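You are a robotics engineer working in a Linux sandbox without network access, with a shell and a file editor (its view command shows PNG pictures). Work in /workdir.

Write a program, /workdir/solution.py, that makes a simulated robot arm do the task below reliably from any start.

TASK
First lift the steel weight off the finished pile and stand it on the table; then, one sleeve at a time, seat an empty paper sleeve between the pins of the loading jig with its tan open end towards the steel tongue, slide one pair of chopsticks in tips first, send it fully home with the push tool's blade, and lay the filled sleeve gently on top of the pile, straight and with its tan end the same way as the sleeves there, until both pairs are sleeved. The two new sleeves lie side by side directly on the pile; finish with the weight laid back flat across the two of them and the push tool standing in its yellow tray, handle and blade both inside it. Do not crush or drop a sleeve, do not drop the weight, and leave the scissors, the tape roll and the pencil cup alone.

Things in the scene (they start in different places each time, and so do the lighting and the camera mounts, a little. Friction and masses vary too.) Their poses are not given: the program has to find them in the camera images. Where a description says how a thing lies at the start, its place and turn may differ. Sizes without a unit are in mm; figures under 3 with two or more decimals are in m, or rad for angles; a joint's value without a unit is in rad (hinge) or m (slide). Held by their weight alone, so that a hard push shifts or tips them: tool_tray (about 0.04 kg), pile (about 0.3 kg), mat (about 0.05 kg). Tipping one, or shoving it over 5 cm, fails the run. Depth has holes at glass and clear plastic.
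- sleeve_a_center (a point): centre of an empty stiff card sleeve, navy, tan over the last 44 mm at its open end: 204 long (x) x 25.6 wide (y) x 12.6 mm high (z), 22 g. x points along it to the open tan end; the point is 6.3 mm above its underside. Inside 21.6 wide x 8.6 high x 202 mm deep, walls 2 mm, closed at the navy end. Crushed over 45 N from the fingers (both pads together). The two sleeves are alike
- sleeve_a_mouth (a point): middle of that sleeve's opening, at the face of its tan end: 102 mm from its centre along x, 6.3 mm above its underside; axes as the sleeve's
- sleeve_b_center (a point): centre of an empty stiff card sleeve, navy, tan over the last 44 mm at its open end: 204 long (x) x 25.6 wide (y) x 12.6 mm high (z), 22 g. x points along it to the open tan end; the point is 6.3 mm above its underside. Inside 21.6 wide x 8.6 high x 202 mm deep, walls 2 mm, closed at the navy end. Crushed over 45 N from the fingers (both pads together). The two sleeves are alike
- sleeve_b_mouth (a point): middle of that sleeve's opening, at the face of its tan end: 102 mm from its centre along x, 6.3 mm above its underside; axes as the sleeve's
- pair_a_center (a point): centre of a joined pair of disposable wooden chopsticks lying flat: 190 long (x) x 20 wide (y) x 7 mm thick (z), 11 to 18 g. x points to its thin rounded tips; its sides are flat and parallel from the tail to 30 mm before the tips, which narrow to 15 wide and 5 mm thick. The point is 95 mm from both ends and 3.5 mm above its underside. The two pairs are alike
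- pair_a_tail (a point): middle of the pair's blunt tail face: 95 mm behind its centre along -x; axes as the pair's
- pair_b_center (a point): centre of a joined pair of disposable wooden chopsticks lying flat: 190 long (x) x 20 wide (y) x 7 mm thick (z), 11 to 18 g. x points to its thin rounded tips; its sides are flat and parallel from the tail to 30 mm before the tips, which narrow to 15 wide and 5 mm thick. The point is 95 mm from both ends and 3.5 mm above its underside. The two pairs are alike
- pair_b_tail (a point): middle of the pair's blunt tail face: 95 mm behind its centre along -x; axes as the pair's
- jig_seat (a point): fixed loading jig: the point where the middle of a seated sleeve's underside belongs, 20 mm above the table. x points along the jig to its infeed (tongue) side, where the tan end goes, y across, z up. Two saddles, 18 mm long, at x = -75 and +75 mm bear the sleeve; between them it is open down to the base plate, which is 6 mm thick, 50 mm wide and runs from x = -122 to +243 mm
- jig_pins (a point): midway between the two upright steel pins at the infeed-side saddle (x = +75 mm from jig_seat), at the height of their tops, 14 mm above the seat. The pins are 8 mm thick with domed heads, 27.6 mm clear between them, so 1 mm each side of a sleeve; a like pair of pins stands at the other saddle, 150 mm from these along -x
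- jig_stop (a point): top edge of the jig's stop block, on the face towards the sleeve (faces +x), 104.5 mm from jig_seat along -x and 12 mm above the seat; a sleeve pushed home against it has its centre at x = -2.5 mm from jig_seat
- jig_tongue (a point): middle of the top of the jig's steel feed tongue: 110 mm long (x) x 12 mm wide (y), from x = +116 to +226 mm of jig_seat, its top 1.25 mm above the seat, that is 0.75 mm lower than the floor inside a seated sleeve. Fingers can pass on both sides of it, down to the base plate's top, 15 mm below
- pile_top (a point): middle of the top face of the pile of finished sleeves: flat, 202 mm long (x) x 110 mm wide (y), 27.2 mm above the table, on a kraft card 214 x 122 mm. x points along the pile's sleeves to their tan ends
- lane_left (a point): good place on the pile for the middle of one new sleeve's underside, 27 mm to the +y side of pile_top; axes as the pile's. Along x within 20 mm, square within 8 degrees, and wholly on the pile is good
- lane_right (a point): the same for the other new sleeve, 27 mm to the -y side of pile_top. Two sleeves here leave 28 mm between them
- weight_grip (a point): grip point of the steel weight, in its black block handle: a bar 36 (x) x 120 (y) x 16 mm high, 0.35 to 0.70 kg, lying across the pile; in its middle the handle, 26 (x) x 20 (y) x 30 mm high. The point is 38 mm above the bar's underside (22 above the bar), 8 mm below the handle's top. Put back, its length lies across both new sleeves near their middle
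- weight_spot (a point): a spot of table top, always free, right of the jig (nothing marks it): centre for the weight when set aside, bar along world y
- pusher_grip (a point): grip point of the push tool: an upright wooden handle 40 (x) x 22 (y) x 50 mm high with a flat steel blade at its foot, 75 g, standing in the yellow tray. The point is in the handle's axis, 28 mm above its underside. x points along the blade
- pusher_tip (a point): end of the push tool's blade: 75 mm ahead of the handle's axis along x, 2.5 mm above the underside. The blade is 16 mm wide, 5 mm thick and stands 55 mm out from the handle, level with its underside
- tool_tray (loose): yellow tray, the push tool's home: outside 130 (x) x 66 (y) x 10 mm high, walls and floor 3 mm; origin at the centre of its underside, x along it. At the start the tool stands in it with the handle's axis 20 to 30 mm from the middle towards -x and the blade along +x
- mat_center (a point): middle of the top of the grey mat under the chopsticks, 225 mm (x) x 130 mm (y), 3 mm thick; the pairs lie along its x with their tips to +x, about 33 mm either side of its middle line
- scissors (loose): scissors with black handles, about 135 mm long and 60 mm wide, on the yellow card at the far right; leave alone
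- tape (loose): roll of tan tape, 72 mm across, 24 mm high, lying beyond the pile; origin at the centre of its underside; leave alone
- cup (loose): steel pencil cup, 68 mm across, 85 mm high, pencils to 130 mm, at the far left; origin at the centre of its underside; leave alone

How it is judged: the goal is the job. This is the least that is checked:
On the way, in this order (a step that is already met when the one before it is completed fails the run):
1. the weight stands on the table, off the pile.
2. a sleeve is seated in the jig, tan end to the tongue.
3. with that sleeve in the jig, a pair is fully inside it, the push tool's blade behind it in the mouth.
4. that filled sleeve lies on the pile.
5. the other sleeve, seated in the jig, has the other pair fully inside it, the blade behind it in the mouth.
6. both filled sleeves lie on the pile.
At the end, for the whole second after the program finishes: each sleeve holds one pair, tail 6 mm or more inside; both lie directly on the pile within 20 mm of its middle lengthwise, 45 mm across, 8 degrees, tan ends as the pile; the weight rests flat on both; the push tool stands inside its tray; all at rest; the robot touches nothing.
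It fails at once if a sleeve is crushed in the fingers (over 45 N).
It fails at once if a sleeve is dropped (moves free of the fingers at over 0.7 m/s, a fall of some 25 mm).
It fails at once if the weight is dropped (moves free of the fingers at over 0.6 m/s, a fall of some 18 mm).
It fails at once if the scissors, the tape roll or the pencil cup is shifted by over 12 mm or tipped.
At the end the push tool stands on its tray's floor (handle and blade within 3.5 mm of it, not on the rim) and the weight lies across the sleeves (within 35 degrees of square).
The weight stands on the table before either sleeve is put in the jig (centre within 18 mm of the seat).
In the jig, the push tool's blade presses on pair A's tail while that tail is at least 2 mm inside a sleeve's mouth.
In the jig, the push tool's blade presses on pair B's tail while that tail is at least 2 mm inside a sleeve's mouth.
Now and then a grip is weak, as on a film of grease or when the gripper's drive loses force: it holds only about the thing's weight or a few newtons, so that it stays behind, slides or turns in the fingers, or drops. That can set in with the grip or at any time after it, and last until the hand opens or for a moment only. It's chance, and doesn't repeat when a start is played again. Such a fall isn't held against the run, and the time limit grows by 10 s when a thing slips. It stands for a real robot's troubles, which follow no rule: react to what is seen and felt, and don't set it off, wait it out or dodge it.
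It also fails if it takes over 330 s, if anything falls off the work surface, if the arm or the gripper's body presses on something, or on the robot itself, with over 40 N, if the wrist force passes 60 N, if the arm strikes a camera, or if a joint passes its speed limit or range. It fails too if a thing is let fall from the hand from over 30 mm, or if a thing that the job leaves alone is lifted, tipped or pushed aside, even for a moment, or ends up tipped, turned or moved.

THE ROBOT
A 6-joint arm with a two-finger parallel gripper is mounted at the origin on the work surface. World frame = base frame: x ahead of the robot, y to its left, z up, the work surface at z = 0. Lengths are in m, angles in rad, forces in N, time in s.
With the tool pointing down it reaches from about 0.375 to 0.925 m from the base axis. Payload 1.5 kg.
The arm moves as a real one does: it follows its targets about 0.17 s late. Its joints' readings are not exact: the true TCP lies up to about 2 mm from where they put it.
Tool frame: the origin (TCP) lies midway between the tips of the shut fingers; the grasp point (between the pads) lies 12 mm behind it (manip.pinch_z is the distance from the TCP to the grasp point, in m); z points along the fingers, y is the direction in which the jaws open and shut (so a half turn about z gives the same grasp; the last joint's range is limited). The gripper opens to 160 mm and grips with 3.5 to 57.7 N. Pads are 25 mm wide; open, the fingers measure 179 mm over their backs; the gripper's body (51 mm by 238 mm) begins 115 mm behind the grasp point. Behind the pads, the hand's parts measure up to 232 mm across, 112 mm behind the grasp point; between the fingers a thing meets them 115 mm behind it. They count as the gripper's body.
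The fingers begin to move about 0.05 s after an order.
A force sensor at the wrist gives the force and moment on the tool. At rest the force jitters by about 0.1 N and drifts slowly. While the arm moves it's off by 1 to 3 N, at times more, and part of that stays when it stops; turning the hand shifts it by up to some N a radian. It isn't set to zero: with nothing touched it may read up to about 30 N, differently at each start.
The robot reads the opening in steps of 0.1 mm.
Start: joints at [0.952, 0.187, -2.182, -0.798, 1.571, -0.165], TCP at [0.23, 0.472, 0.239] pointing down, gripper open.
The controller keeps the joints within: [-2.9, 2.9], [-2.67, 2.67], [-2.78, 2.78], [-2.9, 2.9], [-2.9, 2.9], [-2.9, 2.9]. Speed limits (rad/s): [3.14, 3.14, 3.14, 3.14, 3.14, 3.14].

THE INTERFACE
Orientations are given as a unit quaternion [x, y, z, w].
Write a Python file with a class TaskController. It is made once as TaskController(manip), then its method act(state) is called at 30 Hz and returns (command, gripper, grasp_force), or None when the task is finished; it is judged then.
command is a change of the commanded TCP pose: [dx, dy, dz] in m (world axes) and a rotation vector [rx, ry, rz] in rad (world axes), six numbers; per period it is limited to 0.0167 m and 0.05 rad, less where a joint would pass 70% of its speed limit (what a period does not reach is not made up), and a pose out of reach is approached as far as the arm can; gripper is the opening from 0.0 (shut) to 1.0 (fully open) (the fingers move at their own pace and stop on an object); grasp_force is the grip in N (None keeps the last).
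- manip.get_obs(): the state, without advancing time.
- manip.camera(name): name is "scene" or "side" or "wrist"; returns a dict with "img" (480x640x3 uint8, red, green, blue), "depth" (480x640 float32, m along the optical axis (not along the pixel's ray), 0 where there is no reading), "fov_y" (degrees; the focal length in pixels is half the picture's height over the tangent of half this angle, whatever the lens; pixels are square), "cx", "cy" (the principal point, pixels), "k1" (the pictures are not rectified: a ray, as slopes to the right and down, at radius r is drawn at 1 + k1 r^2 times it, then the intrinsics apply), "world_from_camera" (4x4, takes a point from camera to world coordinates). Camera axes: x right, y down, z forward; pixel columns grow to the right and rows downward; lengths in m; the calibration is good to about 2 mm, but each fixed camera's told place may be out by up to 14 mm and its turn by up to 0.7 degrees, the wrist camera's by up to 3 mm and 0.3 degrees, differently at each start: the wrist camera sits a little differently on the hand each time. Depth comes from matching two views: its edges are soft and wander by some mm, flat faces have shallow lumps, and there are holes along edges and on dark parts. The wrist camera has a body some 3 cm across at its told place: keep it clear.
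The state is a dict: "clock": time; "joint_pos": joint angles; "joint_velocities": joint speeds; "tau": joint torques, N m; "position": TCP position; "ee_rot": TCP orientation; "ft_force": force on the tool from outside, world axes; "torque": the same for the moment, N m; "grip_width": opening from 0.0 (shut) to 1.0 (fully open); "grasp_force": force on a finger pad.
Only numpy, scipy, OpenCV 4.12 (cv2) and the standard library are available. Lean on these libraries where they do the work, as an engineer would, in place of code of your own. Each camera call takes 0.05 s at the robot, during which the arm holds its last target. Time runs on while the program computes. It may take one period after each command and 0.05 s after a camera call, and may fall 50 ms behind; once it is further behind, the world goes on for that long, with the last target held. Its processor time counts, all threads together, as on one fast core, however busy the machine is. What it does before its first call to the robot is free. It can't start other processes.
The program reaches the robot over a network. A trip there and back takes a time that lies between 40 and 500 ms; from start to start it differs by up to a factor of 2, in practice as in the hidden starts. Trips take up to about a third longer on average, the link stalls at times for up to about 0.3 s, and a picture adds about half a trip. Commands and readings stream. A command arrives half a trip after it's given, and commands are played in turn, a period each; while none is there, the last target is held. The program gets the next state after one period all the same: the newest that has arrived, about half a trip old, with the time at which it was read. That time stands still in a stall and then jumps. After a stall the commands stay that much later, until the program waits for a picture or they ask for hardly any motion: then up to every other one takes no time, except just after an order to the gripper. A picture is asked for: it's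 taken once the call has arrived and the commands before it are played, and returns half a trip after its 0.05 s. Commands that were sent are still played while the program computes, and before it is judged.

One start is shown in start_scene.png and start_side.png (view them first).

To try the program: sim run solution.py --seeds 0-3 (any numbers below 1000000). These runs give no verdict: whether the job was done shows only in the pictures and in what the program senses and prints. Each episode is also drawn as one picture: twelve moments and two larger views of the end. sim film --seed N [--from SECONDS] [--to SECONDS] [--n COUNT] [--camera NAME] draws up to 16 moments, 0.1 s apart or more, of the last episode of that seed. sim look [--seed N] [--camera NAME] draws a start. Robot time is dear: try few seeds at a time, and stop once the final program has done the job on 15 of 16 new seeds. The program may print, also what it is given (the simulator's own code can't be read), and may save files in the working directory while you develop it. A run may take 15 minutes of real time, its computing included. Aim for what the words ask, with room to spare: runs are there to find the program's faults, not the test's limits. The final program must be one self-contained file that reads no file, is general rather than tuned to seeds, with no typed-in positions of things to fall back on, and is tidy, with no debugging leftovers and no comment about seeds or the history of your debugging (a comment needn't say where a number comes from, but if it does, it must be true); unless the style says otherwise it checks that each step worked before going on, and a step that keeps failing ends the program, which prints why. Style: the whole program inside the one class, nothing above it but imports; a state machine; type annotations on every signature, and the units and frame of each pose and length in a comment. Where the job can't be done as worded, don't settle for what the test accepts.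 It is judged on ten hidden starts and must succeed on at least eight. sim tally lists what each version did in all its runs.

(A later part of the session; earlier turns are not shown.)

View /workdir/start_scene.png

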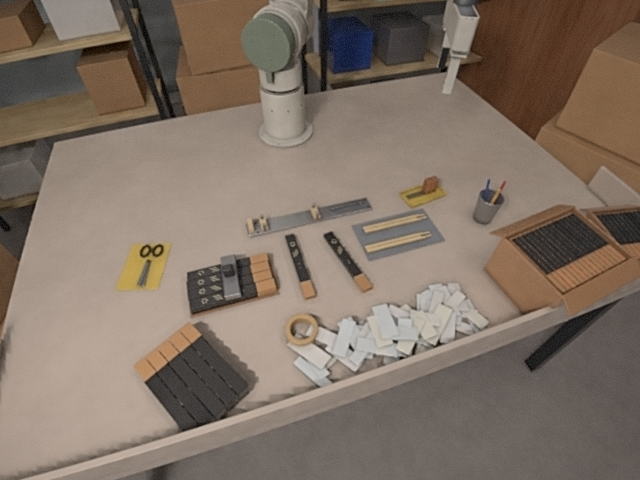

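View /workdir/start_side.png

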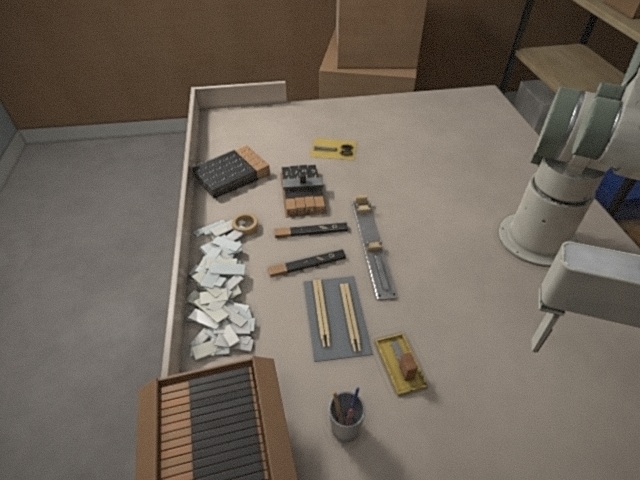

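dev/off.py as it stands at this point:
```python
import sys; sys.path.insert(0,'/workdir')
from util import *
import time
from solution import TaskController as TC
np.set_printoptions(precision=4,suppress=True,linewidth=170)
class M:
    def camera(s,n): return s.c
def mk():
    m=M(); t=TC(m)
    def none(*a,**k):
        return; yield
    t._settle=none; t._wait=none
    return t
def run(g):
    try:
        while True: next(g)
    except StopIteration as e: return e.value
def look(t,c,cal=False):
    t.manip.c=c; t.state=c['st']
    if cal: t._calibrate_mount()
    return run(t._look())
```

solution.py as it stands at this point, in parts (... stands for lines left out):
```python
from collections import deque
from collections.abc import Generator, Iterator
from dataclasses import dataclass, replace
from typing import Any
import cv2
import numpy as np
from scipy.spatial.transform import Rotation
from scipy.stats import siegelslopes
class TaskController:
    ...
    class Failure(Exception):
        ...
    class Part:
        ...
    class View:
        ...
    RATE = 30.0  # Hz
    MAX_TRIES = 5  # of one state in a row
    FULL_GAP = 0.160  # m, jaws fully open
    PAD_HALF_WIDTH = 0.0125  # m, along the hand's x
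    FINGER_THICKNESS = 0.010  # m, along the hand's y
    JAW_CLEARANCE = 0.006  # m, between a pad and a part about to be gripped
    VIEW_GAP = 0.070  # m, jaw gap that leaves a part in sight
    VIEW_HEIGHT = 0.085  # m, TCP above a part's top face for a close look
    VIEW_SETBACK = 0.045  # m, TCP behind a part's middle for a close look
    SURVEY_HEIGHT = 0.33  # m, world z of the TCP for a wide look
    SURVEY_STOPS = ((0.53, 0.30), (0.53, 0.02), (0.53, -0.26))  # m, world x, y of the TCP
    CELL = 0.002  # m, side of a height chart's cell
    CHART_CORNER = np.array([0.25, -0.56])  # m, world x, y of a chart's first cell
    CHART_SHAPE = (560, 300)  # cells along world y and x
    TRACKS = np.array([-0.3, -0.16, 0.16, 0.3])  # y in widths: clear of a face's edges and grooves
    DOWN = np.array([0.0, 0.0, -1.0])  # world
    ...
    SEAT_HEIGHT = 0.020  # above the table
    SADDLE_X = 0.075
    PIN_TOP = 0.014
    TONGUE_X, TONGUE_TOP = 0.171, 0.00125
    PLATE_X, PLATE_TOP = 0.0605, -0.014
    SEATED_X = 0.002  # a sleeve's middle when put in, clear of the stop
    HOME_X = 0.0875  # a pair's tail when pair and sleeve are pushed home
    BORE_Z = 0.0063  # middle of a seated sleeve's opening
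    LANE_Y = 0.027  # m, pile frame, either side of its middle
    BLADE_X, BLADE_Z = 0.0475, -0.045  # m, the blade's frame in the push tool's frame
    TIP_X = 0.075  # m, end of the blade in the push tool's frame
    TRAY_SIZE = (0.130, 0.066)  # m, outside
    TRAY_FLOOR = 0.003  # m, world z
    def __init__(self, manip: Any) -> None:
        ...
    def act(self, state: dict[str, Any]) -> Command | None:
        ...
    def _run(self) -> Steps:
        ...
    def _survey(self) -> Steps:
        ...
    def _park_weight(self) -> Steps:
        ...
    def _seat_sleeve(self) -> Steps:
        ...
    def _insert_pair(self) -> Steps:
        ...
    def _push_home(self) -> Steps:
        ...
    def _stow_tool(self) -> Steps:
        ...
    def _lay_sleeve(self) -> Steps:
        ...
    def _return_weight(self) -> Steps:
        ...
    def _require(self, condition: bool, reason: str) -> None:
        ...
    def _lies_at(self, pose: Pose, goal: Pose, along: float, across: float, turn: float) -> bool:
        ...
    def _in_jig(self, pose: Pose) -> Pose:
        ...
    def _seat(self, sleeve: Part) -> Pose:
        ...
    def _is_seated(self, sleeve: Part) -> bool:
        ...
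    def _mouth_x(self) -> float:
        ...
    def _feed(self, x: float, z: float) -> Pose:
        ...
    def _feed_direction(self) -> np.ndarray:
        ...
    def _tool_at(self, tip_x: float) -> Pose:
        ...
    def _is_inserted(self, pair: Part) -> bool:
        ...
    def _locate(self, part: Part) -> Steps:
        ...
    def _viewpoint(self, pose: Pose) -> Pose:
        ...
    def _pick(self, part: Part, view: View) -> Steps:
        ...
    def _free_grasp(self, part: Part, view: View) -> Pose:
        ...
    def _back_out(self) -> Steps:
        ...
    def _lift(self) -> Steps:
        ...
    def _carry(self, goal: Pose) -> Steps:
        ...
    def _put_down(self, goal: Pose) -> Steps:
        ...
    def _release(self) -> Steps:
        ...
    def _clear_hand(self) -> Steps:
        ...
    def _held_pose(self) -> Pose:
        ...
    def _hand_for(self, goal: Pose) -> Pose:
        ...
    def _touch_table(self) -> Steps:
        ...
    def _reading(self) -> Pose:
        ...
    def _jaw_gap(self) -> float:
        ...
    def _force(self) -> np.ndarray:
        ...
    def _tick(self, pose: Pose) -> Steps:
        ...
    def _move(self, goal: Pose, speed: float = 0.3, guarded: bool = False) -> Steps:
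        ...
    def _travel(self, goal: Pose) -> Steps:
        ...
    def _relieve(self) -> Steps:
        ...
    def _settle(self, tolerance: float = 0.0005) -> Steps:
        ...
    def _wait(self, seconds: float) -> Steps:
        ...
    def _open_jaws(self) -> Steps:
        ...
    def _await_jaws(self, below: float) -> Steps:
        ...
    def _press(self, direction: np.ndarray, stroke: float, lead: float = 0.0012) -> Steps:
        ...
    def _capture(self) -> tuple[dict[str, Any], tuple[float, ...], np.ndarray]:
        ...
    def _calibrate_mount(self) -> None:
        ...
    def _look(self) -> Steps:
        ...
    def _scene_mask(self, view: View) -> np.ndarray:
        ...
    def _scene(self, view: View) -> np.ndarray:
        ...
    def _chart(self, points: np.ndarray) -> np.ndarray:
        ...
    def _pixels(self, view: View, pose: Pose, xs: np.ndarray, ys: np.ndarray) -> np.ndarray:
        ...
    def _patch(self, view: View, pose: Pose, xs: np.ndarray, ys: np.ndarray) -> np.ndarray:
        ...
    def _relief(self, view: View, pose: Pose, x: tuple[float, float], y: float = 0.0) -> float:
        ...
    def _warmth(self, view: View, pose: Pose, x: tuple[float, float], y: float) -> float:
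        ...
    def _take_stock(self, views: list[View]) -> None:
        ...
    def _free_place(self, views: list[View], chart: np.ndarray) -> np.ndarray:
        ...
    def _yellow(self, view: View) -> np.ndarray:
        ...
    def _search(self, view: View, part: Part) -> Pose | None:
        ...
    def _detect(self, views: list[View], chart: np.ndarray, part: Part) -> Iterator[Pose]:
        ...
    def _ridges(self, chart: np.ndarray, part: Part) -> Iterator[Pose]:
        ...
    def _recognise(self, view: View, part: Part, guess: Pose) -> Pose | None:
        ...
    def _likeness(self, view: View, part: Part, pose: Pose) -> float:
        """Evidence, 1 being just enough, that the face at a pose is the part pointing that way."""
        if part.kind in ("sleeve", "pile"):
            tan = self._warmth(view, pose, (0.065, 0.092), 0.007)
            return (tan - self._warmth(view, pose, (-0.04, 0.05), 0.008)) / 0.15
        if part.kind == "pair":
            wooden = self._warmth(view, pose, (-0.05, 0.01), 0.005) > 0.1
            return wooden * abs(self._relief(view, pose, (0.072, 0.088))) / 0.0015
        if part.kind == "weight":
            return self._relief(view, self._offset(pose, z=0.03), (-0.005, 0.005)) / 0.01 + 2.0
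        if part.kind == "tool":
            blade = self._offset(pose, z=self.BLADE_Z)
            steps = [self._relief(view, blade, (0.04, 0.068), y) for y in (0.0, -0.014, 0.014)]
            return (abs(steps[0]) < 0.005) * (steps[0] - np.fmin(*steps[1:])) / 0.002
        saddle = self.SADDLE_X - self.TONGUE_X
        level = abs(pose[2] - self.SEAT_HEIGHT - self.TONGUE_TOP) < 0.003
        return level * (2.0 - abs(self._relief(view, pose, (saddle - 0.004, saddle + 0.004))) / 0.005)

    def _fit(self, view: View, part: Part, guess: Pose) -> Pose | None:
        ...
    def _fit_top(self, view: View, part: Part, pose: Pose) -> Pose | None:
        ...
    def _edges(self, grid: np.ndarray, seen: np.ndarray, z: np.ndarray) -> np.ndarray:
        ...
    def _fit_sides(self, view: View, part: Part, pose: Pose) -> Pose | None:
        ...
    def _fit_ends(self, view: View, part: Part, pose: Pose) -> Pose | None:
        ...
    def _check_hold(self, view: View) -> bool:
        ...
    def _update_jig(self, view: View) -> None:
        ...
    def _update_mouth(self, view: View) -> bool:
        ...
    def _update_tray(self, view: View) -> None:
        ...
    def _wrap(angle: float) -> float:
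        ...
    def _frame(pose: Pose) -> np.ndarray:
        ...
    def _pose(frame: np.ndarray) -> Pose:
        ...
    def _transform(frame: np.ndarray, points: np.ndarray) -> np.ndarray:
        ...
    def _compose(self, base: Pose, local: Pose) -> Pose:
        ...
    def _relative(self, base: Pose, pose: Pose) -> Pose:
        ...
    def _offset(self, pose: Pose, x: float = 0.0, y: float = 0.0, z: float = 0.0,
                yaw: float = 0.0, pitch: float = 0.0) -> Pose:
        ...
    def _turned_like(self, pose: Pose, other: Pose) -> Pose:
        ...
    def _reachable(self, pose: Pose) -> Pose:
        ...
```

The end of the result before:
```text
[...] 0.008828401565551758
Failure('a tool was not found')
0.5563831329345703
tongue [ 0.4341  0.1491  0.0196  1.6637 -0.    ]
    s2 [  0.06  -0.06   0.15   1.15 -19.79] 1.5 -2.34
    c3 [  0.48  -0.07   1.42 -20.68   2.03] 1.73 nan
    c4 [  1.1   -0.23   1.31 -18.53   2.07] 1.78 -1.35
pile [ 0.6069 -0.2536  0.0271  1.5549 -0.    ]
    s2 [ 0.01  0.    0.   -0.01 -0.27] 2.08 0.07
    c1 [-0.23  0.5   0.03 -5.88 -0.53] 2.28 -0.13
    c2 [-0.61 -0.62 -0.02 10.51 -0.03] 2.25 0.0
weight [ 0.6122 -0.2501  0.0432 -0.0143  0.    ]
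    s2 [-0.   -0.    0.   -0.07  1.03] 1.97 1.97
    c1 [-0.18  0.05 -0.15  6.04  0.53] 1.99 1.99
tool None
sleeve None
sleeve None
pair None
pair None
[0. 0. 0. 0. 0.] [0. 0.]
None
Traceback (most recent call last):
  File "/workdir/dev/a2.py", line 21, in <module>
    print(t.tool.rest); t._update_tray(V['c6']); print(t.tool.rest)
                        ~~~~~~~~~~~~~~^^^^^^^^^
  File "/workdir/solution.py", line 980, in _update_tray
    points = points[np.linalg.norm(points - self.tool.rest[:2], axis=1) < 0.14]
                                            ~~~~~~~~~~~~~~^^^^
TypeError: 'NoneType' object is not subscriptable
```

```bash
cd /workdir; sed -i 's/self.TONGUE_TOP) < 0.003/self.TONGUE_TOP) < 0.004/' solution.py; python3 dev/mk.py a; time sim run dev/wrapped.py --seeds 2
```

```text
seed 2: ran (80.2 s, 0.99 s of it while the program computed)
  peaks (forces smoothed over 0.04 s; joint_speed as a share of its limit): {'wrist_N': 21.05, 'joint_speed': 0.48}
  printed:
    DIR /workdir/dev/data/a_78324
       6.9 #3 jig d [ 0.  -2.2  0.   3.4 -0. ]
       6.9 #3 mount [ 3.4  0.5  0.   2.2 -0. ] jig [ 446.  -140.7   20.  1507.    -0. ] park [ 416. -352.]
       13.0 #4 press True of 10. went 4.3 in 2.0s Fmax [ 7.5  8.2 17.7]
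       13.0 #4 z fix 0.7
    13.0 s: next is 'park weight'
       15.0 #5 locate weight [ 560.4 -304.2   43.4 -187.4    1.2] d [ 0.9  0.3 -0.1  2.2  1.2]
       19.3 #6 hold weight True d [-0.8  0.  -0.2  0.   0.2] lat [-0.1  4.9]
       22.2 #6 press True of 5.5 went 3.7 in 1.9s Fmax [ 1.7  1.5 13.5]
       23.8 #7 locate weight [ 417.2 -353.2   16.1 -187.2    1.6] d [ 1.4 -0.9 -0.2  0.2  1.6]
    23.8 s: next is 'seat sleeve'
       26.1 #8 locate sleeve [ 634.1  -52.7   12.7 -103.9    0.6] d [-0.3 -0.1  0.2 -2.   0.6]
       31.1 #9 hold sleeve True d [-0.4  0.  -0.1  0.  -0. ] lat [ 0.1 -2.8]
    31.1 s: 'seat sleeve' failed: the jig's edges are not in sight
       33.7 #10 hold sleeve True d [ 0.2  0.  -0.   0.   0.3] lat [ 0.2 -2.6]
       36.4 #10 press True of 5.5 went 3.7 in 1.7s Fmax [1.2 0.9 7.9]
       38.1 #11 locate sleeve [ 635.5  -52.8   12.6 -101.1    0.5] d [ 1.2 -0.  -0.2  0.7  0.5]
       43.1 #12 hold sleeve True d [-0.1  0.  -0.   0.   0.4] lat [ 0.2 -3.2]
    43.1 s: 'seat sleeve' failed: the jig's edges are not in sight
       45.7 #13 hold sleeve True d [-0.2  0.   0.   0.  -0. ] lat [ 0.2 -2.6]
       48.3 #13 press True of 5.5 went 3.6 in 1.6s Fmax [1.6 0.5 7.4]
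       50.0 #14 locate sleeve [ 636.1  -52.9   12.6 -102.4    0.7] d [ 1.7 -0.  -0.2 -0.5  0.7]
       55.0 #15 hold sleeve True d [-0.5  0.  -0.1  0.  -0.6] lat [ 0.2 -2.5]
    55.0 s: 'seat sleeve' failed: the jig's edges are not in sight
       57.5 #16 hold sleeve True d [ 0.3  0.  -0.   0.   0.2] lat [ 0.2 -2.4]
       60.2 #16 press True of 5.5 went 3.7 in 1.7s Fmax [1.1 0.9 7.4]
       61.9 #17 locate sleeve [ 635.4  -52.8   12.7 -100.6    0.5] d [ 1.  -0.  -0.2  1.3  0.5]
       66.9 #18 hold sleeve True d [ 0.   0.  -0.   0.  -0.1] lat [ 0.2 -2.5]
    66.9 s: 'seat sleeve' failed: the jig's edges are not in sight
       69.4 #19 hold sleeve True d [ 0.2  0.  -0.1  0.   0.1] lat [ 0.2 -2.1]
       72.0 #19 press True of 5.5 went 3.7 in 1.7s Fmax [1.8 0.9 7.7]
       73.8 #20 locate sleeve [ 635.5  -52.9   12.7 -100.9    0.7] d [ 1.1 -0.1 -0.1  1.   0.7]
       78.8 #21 hold sleeve True d [-0.3  0.  -0.   0.   0.3] lat [ 0.2 -2.7]
    78.8 s: 'seat sleeve' failed: the jig's edges are not in sight
    giving up: 'seat sleeve' failed 5 times in a row
seed 2 drawn, picture: /workdir/pics/film_9_2.png
1 run

real	1m8.617s
user	0m0.029s
sys	0m0.004s
```

```bash
cd /workdir/dev; cat >> off.py <<'E'
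def restore(t,d,i):
    c=load(d+'/%03d.pkl'%i); x=c['ctx']
    for k in ('hand','hold','jig','cycle','table_z','mount_fix','mount_fix_z','hand_from_camera'): setattr(t,k,x[k].copy() if hasattr(x[k],'copy') else x[k])
    for p,q in zip(t.sleeves+t.pairs+[t.weight,t.tool,t.pile],x['poses']): p.pose=q; p.rest=q
    t.held={None:None,'sleeve':t.sleeves[min(t.cycle,1)],'pair':t.pairs[min(t.cycle,1)],'tool':t.tool,'weight':t.weight}[x['held']]
    return c,look(t,c)
def show(d,ids,lo=-.005,hi=.07):
    C=[load(d+'/%03d.pkl'%i) for i in ids]
    mosaic([c['img'] for c in C]+[hmap(c,lo,hi) for c in C],cols=len(C))
E
python3 -c "
from off import *
show('a_78324',[6,8,9])
t=mk();c,v=restore(t,'a_78324',9)
pl=t._offset(t.jig,x=t.PLATE_X,z=t.PLATE_TOP)
g=np.arange(0.013,0.034,0.001)
np.set_printoptions(precision=0,linewidth=200)
for sg in(1,-1): print(t._patch(v,pl,np.arange(-.18,.1,.02),sg*g)[...,2]*1000)
"
```

View /workdir/m.png

```text
[[ 57.  55.  48.  36.  24.  18.  12.   5.   1.  -1.  -1.  -3.  -4.  -5.  -6.  -4.   5.  25. 104. 143. 147. 150.]
 [ 56.  54.  48.  21.   4.   0.   0.   0.   0.   0.  -0.  -1.   1.  16.  58. 103. 127. 136. 140. 144. 147. 150.]
 [ 56.  52.  41.  25.  18.  24.  67. 105. 112. 115. 116. 116. 116. 118. 121. 125. 129. 134. 137. 140. 143. 144.]
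 [ 57.  55.  46.  35.  47.  82. 102. 111. 114. 115. 115. 116. 116. 117. 121. 125. 128. 129. 130. 130. 130. 130.]
 [ 57.  62.  72.  85.  95. 103. 107. 109. 110. 110. 110. 110. 110. 111. 111. 111. 112. 111. 111. 111. 111. 112.]
 [ 57.  58.  61.  70.  77.  80.  81.  81.  81.  82.  83.  84.  84.  84.  85.  85.  85.  85.  83.  77.  48.   4.]
 [ 56.  54.  41.  13.   3.   1.   2.   4.   5.   5.   5.   4.   1.  -2.  -5.  -6.  -6.  -6.  -6.  -6.  -6.  -6.]
 [ 56.  52.  36.  13.   2.  -0.  -0.  -0.  -0.  -0.  -1.  -3.  -5.  -6.  -6.  -6.  -6.  -6.  -6.  -6.  -6.  -6.]
 [ 56.  53.  41.  18.   3.   0.   0.   0.   0.  -0.  -1.  -2.  -4.  -6.  -6.  -6.  -6.  -6.  -6.  -6.  -6.  -6.]
 [ 56.  53.  40.  18.   4.   1.   0.   0.   0.   0.  -0.  -1.  -3.  -5.  -5.  -5.  -5.  -6.  -6.  -6.  -6.  -5.]
 [ 57.  54.  43.  26.  19.  19.  20.  19.  15.   9.   2.  -1.  -4.  -6.  -6.  -6.  -6.  -6.  -6.  -6.  -6.  -6.]
 [ 57.  56.  47.  21.   2.  -0.  -0.  -1.  -1.  -0.  -1.  -2.  -5.  -6.  -6.  -6.  -5.  -6.  -6.  -6.  -6.  -6.]
 [ -0.  -0.  -0.   0.   0.   0.   0.  -0.  -0.  -0.  -0.  -0.  -2.  -4.  -5.  -6.  -6.  -6.  -6.  -6.  -6.  -6.]
 [ -0.   0.  -0.  -0.   0.   0.  -0.  -0.   0.  -0.  -1.  -1.  -4.  -6.  -6.  -6.  -6.  -6.  -6.  -6.  -6.  -6.]
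 [ -0.   0.  -0.  -0.   0.   0.   0.  -0.  -0.  -0.  -2.  -4.  -6.  -6.  -6.  -6.  -6.  -6.  -6.  -6.  -6.  -6.]]
[[ 57.  57.  56.  56.  53.  43.  25.   8.   1.  -1.  -2.  -4.  -5.  -6.  -6.  -6.  -6.  -6.  -6.  -6.  -6.  -6.]
 [ 57.  57.  56.  55.  49.  30.  12.   4.   1.   1.   0.  -1.  -2.  -4.  -6.  -6.  -6.  -6.  -6.  -3.   7.  41.]
 [ 56.  56.  56.  56.  54.  46.  30.  20.  16.  14.  12.  10.  19.  50.  88. 108. 114. 115. 116. 116. 118. 120.]
 [ 57.  57.  57.  56.  51.  38.  19.   7.   6.  21.  65.  92. 102. 108. 112. 114. 115. 116. 116. 117. 119. 123.]
 [ 56.  56.  56.  56.  53.  52.  66.  78.  86.  92.  97. 102. 105. 106. 107. 109. 109. 109. 110. 110. 110. 110.]
 [ 56.  57.  57.  57.  59.  63.  70.  74.  77.  79.  81.  81.  82.  83.  84.  84.  84.  85.  85.  85.  85.  84.]
 [ 57.  57.  56.  54.  45.  22.   5.   1.   1.   2.   2.   0.  -2.  -4.  -5.  -5.  -6.  -6.  -6.  -6.  -6.  -6.]
 [ 57.  57.  57.  57.  55.  32.   5.   1.  -0.  -0.  -1.  -2.  -5.  -6.  -6.  -6.  -6.  -6.  -6.  -6.  -6.  -6.]
 [ 56.  57.  57.  57.  55.  44.  18.   2.   0.   0.  -0.  -2.  -4.  -6.  -6.  -6.  -6.  -6.  -6.  -6.  -6.  -6.]
 [ 56.  56.  56.  54.  42.  18.   3.   0.   0.   0.  -1.  -3.  -5.  -6.  -6.  -6.  -6.  -6.  -6.  -6.  -6.  -6.]
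 [ 56.  56.  56.  56.  54.  46.  27.  21.  18.  14.   7.   2.  -2.  -5.  -6.  -6.  -6.  -6.  -6.  -6.  -6.  -6.]
 [ 57.  57.  57.  57.  56.  52.  32.   8.   1.  -0.  -1.  -2.  -3.  -5.  -6.  -6.  -6.  -6.  -6.  -6.  -6.  -6.]
 [  0.   0.   0.  -0.  -1.  -1.  -0.   0.  -0.  -0.  -1.  -2.  -5.  -5.  -6.  -6.  -6.  -6.  -6.  -6.  -6.  -6.]
 [  0.   0.   0.  -0.  -0.  -0.  -0.   0.   0.  -0.  -0.  -1.  -3.  -5.  -6.  -7.  -6.  -6.  -6.  -6.  -6.  -6.]
 [  0.   0.  -0.  -0.  -0.  -0.  -0.  -0.  -0.   0.  -1.  -4.  -6.  -6.  -6.  -6.  -6.  -6.  -6.  -6.  -6.  -6.]]
```

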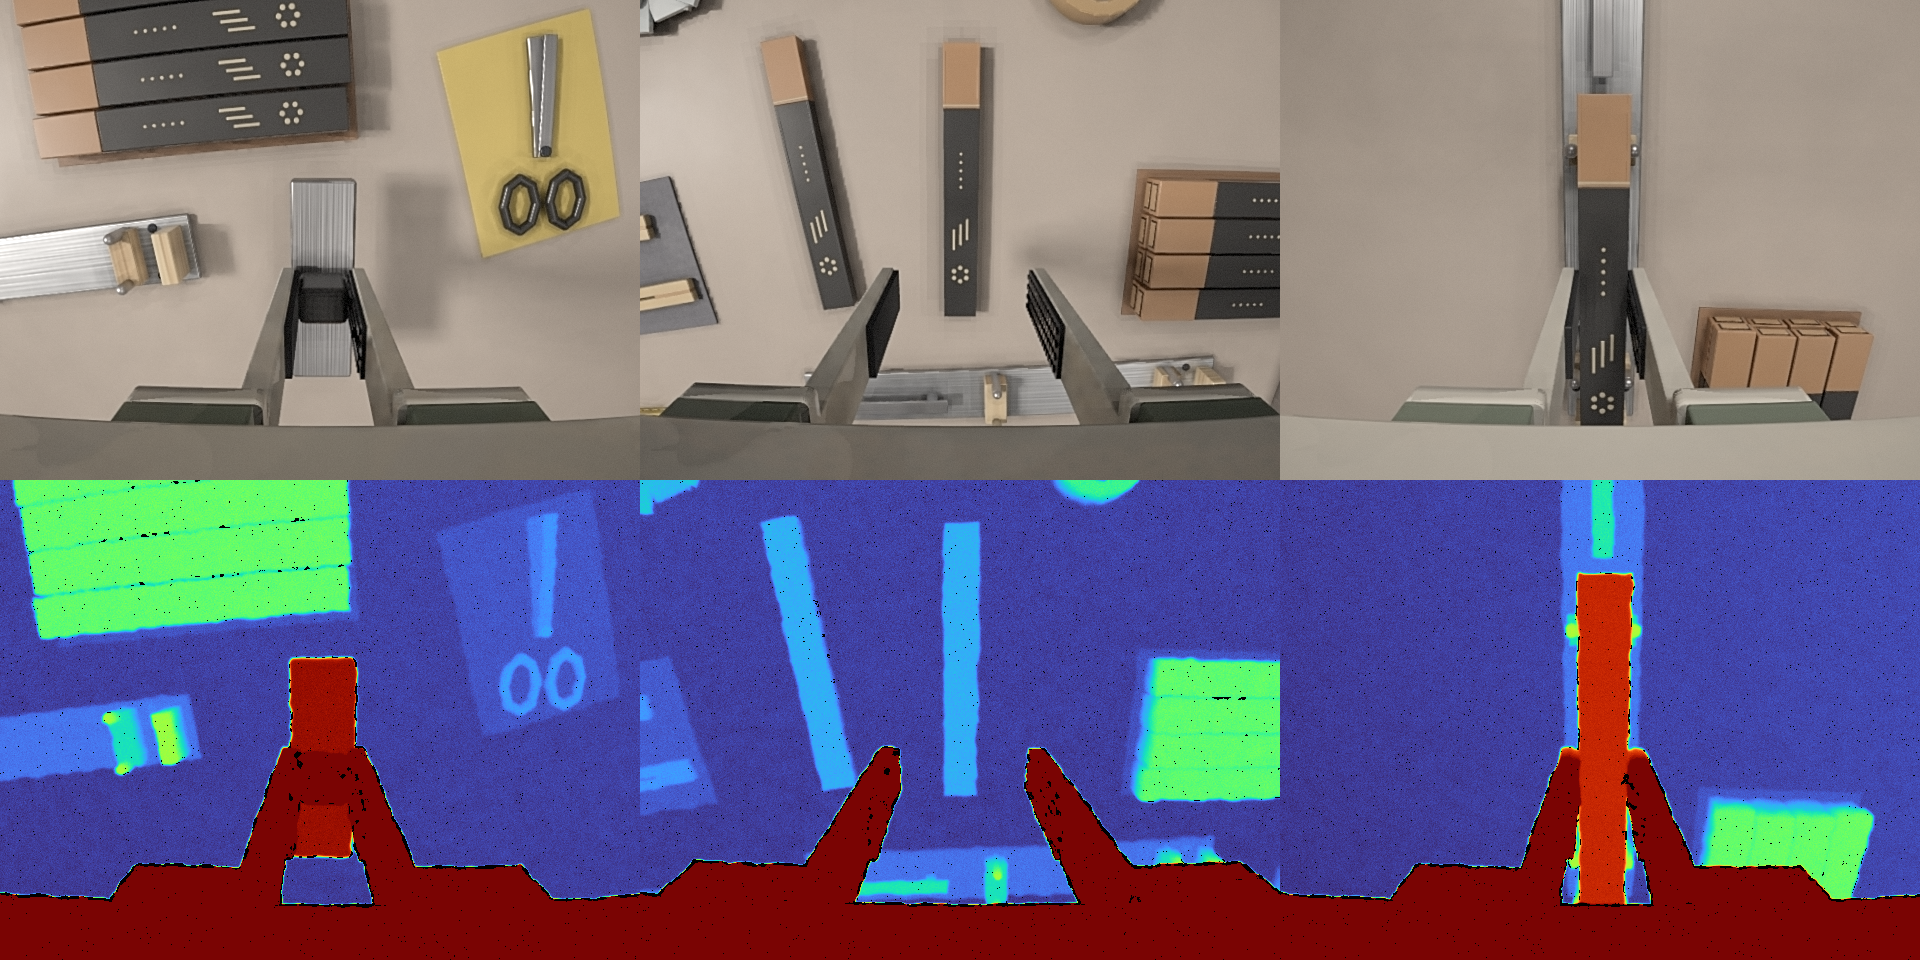

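```bash
cd /workdir/dev; cat > a4.py <<'E'
from off import *
np.set_printoptions(precision=2,linewidth=200)
def rgbedge(t,v,p,pose,xs):
    g=p.width/2+np.arange(-.003,.0031,.0002);out=[]
    for sg in (1,-1):
        px=t._pixels(v,pose,xs,sg*g); c=cv2.remap(v.colour,px,None,cv2.INTER_CUBIC)
        c=cv2.blur(c,(1,5)); d=np.linalg.norm(np.diff(c,axis=1),axis=2); d=cv2.GaussianBlur(d,(5,1),1.2)
        out.append((g[d.argmax(1)]+.0001-p.width/2)*1000)
    return out
t=mk()
for i in (9,12,15):
    c,v=restore(t,'a_78324',i); p=t.held; pose=t._compose(v.hand,t.hold); xs=np.arange(-.09,.1,.002)
    a,b=rgbedge(t,v,p,pose,xs); print('rgb mid',((a-b)/2)[::6]); print('    wid',((a+b))[::6])
    g=np.arange(.004,.022,.0005);e=[]
    for sg in(1,-1):
        pa=t._patch(v,pose,xs,sg*g); e.append(t._edges(g,sg*pa[...,1],pa[...,2])*1000)
    print('dep mid',((e[0]-e[1])/2)[::6]); print('    wid',(e[0]+e[1]-25.6)[::6])
for i in (8,11,14):
    c,v=restore(t,'a_78324',i); p=t.sleeves[0]; pose=t._recognise(v,p,p.pose); xs=np.arange(-.09,.1,.002)
    a,b=rgbedge(t,v,p,pose,xs); print('rgb mid',((a-b)/2)[::6]); print('    wid',((a+b))[::6])
    g=np.arange(.004,.022,.0005);e=[]
    for sg in(1,-1):
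        pa=t._patch(v,pose,xs,sg*g); e.append(t._edges(g,sg*pa[...,1],pa[...,2])*1000)
    print('dep mid',((e[0]-e[1])/2)[::6])
E
python3 a4.py; python3 -c "
import numpy as np
np.set_printoptions(precision=2,suppress=True,linewidth=200)
L=np.load('data/a_78324/log.npy')
m=(L[:,0]>10.8)&(L[:,0]<13.6)|(L[:,0]>16.3)&(L[:,0]<17.6)|(L[:,0]>27.5)&(L[:,0]<28.8)
print(np.c_[L[m,0],L[m,3]*1000,L[m,8]*1000,L[m,11:14],L[m,14]*1000,L[m,15]][::2])"
```

```text
rgb mid [ 1.   0.3  0.3  1.4  0.3  0.3  0.3  1.3  1.7  1.5  0.1  0.2  0.1  0.  -1.5  0.7]
    wid [ 3.8  0.   0.   3.   0.   0.   0.4  2.   2.4  2.8  0.4  0.2  0.   0.2  2.8 -1.6]
dep mid [  nan  0.58  0.43   nan   nan   nan   nan   nan   nan  0.19  0.05  0.06  0.1  -0.1  -0.49  0.16]
    wid [ nan 3.08 1.06  nan  nan  nan  nan  nan  nan 0.07 0.6  1.06 0.63 0.17 2.51 0.56]
rgb mid [ 2.1  0.3  0.3  1.4  0.2  0.2  0.2  1.5  1.7  1.5  0.1  0.2  0.   0.  -0.5  0.7]
    wid [-0.4  0.   0.   3.  -0.2  0.2  0.2  2.8  2.4  2.8  0.4  0.2  0.2  0.2  0.8 -1.6]
dep mid [  nan  0.69  0.53 -0.92   nan   nan   nan   nan   nan  0.07  0.23  0.07 -0.09 -0.08 -0.34  0.25]
    wid [ nan 2.83 0.77 3.9   nan  nan  nan  nan  nan 0.03 0.49 0.8  0.8  0.51 1.9  0.72]
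rgb mid [ 0.5  0.2  0.3  1.4  0.2  0.3  0.3  0.   0.   1.5  0.1  0.2  0.   0.1 -0.5  0.7]
    wid [ 0.   0.2  0.   3.  -0.2  0.   0.4 -0.6  5.8  2.8  0.4  0.2  0.2  0.   0.8 -1.6]
dep mid [  nan  0.53  0.61   nan   nan   nan   nan   nan   nan  0.17 -0.03  0.13  0.08 -0.28 -0.05  0.43]
    wid [ nan 2.82 0.22  nan  nan  nan  nan  nan  nan 0.18 0.97 0.56 1.04 0.26 2.23 0.88]
rgb mid [-0.2 -0.1  0.  -0.1 -0.3 -0.2 -0.1 -0.2 -0.2 -0.3 -0.1 -0.2 -0.3  0.1  0.1 -0.5]
    wid [ 0.6  0.4  0.2  0.   0.4  0.2  0.   0.2  0.2  0.   0.   0.2  0.4  0.4  0.4 -1.2]
dep mid [ 0.45  0.11  0.02  0.52  0.23 -0.34 -0.26  0.47 -0.18 -0.51 -0.55  0.6   0.37 -0.38 -0.16 -0.04]
rgb mid [-0.1 -0.1  0.  -0.1 -0.3 -0.2 -0.1 -0.1 -0.4 -0.2 -0.3 -0.5 -0.5 -0.6 -0.6 -0.6]
    wid [ 0.4  0.4  0.2  0.   0.4  0.2  0.   0.   0.2  0.2  0.   0.   0.4 -1.  -1.  -1.4]
dep mid [ 0.43 -0.01 -0.04  0.58  0.08 -0.5   0.18  0.11  0.01 -0.65 -0.46  0.52  0.29 -0.35 -0.1   0.72]
rgb mid [-0.3 -0.1 -0.1 -0.1 -0.3 -0.2 -0.2 -0.3 -0.3 -0.3 -0.2 -0.3 -0.4  0.1 -0.4 -0.5]
    wid [ 0.4  0.4  0.   0.   0.4  0.2 -0.2  0.   0.4  0.   0.2  0.4  0.2  0.4 -1.  -1.2]
dep mid [ 0.13  0.11  0.29  0.88 -0.89 -0.6   0.07  0.28 -0.49 -0.1  -0.13  0.61  0.09 -0.33  0.04  0.07]
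[[ 10.81  12.21  44.44  -1.21  -6.34 -23.88   0.44   0.  ]
 [ 10.88   7.28  34.35  -1.7   -6.27 -23.15   0.44   0.  ]
 [ 10.94   5.32  24.7   -1.11  -6.94 -23.64   0.44   0.  ]
 [ 11.01   5.    15.87  -0.7   -6.77 -24.13   0.44   0.  ]
 [ 11.07   5.     9.12  -0.87  -6.44 -24.22   0.44   0.  ]
 [ 11.14   5.     5.62  -1.33  -6.05 -25.11   0.44   0.  ]
 [ 11.21   5.     4.97  -0.79  -6.6  -23.83   0.44   0.  ]
 [ 11.28   5.     5.44  -1.08  -6.06 -23.43   0.44   0.  ]
 [ 11.34   5.     5.82  -1.02  -6.55 -23.77   0.44   0.  ]
 [ 11.41   4.59   5.79  -1.1   -6.42 -23.7    0.44   0.  ]
 [ 11.47   4.59   5.87  -1.12  -6.64 -23.65   0.44   0.  ]
 [ 11.53   4.59   5.83  -0.92  -6.57 -23.73   0.44   0.  ]
 [ 11.61   4.13   5.33  -1.18  -6.19 -24.06   0.44   0.  ]
 [ 11.68   3.8    5.    -1.2   -6.57 -23.98   0.44   0.  ]
 [ 11.74   3.63   4.83  -1.06  -6.37 -23.69   0.44   0.  ]
 [ 11.81   3.35   4.55  -0.71  -6.71 -23.6    0.44   0.  ]
 [ 11.88   2.95   4.15  -0.72  -6.5  -23.72   0.44   0.  ]
 [ 11.94   2.61   3.81  -0.8   -6.57 -23.66   0.44   0.  ]
 [ 12.     2.39   3.59  -0.81  -6.52 -23.58   0.44   0.  ]
 [ 12.07   2.03   3.23  -0.77  -6.43 -23.88   0.44   0.  ]
 [ 12.14   1.66   2.86  -0.83  -6.37 -24.09   0.44   0.  ]
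 [ 12.21   1.34   2.54  -0.64  -6.58 -23.93   0.44   0.  ]
 [ 12.28   1.05   2.25  -0.84  -6.71 -23.78   0.44   0.  ]
 [ 12.34   0.71   1.91  -0.8   -6.51 -23.85   0.44   0.  ]
 [ 12.41   0.37   1.57  -0.98  -6.3  -23.77   0.44   0.  ]
 [ 12.47   0.06   1.26  -0.97  -6.63 -23.78   0.44   0.  ]
 [ 12.54  -0.26   0.94  -0.9   -6.54 -23.86   0.44   0.  ]
 [ 12.61  -0.43   0.77  -1.76  -5.89 -21.92   0.44   0.99]
 [ 12.68  -0.46   0.74  -4.43  -2.87 -15.24   0.44   4.2 ]
 [ 12.74  -0.46   0.73  -6.49  -0.42 -10.1    0.44   6.81]
 [ 12.81  -0.46   0.72  -7.81   0.81  -7.36   0.44   8.17]
 [ 12.88  -0.46   0.72  -8.31   1.37  -6.35   0.44   8.72]
 [ 12.94  -0.46   0.71  -8.52   1.5   -5.87   0.44   8.9 ]
 [ 13.01   0.1   -0.    -8.5    1.75  -5.92   0.44   8.97]
 [ 13.07   1.88  -0.01  -8.53   1.55  -5.6    0.44   9.01]
 [ 13.14   8.23   0.09  -1.81  -9.64 -20.68   3.77   1.1 ]
 [ 13.21  20.63   0.09  -1.56  -7.75 -22.85  14.5    1.07]
 [ 13.28  37.5    0.52  -0.23  -5.21 -24.92  27.41   0.  ]
 [ 13.34  54.37   4.41  -1.28  -6.92 -26.62  40.76   0.  ]
 [ 13.4   66.77  12.08  -0.46  -6.13 -26.09  52.65   0.  ]
 [ 13.47  73.12  27.36  -0.38  -6.58 -24.97  65.56   0.  ]
 [ 13.54  74.9   43.83  -1.2   -5.73 -23.95  68.89   0.  ]
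 [ 16.32  57.21  75.59  -0.42  -6.37 -23.08  38.     0.  ]
 [ 16.39  52.51  70.16  -0.81  -7.04 -23.76  38.     0.  ]
 [ 16.46  49.44  64.95  -1.22  -6.77 -24.37  38.     0.  ]
 [ 16.52  48.42  59.95  -0.73  -7.27 -24.07  38.     0.  ]
 [ 16.59  48.36  55.15  -0.64  -6.94 -23.81  38.     0.  ]
 [ 16.66  48.36  51.17  -0.84  -6.46 -24.91  38.     0.  ]
 [ 16.73  48.36  49.04  -1.47  -6.79 -24.69  38.     0.  ]
 [ 16.79  48.36  48.65  -1.1   -6.73 -24.14  38.     0.  ]
 [ 16.86  48.36  48.88  -1.15  -6.74 -23.8   38.     0.  ]
 [ 16.93  48.36  49.02  -1.19  -6.55 -23.77  34.66   0.  ]
 [ 16.99  48.36  48.99  -0.49  -6.43 -24.17  25.82  30.04]
 [ 17.06  48.36  48.99  -1.48  -6.   -22.86  25.82  30.  ]
 [ 17.12  48.36  48.98  -2.05  -5.52 -22.26  25.82  30.  ]
 [ 17.19  48.36  48.98  -2.27  -5.61 -21.44  25.82  30.  ]
 [ 17.26  48.36  48.98  -2.27  -5.4  -20.79  25.82  30.  ]
 [ 17.32  49.06  48.98  -2.34  -5.29 -20.35  25.82  30.  ]
 [ 17.39  52.59  48.98  -2.51  -5.35 -19.75  25.82  30.  ]
 [ 17.46  58.95  48.98  -2.42  -5.44 -19.79  25.82  30.  ]
 [ 17.52  65.88  48.99   0.41  -7.26 -24.08  25.82  30.  ]
 [ 17.59  71.05  49.24   0.15  -6.81 -28.79  25.82  30.  ]
 [ 27.57   2.67  12.91  -0.89  -7.04 -24.79  37.56   0.  ]
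 [ 27.63   2.67   7.94  -1.07  -6.91 -25.06  37.56   0.  ]
 [ 27.7    2.67   4.29  -0.98  -6.47 -24.51  37.56   0.  ]
 [ 27.77   2.67   2.73  -1.19  -6.39 -24.61  37.56   0.  ]
 [ 27.83   2.67   2.77  -1.38  -6.65 -24.    37.56   0.  ]
 [ 27.9    2.67   3.2   -0.96  -6.46 -23.52  37.56   0.  ]
 [ 27.97   2.67   3.25  -0.9   -6.31 -23.64  34.23   0.  ]
 [ 28.03   2.67   3.17  -1.02  -6.53 -24.15  25.53  10.  ]
 [ 28.1    2.67   3.21  -1.05  -6.42 -23.9   25.53  10.  ]
 [ 28.17   2.67   3.17  -0.97  -6.34 -24.16  25.53  10.  ]
 [ 28.23   2.67   3.17  -0.99  -6.38 -23.47  25.53  10.  ]
 [ 28.3    2.75   3.17  -1.28  -6.33 -23.1   25.53  10.  ]
 [ 28.36   3.93   3.17  -1.27  -6.36 -22.87  25.53  10.  ]
 [ 28.36   7.77   3.17  -1.27  -6.36 -22.87  25.53  10.  ]
 [ 28.5   14.28   3.17  -1.24  -6.33 -22.49  25.53  10.  ]
 [ 28.57  21.9    3.17  -1.04  -6.51 -22.96  25.53  10.  ]
 [ 28.63  29.59   3.29  -0.45  -6.41 -24.91  25.53  10.  ]
 [ 28.7   37.28   5.44  -0.35  -6.6  -25.33  25.53  10.  ]
 [ 28.77  44.55  10.88  -1.12  -6.17 -24.93  25.53  10.  ]]
```

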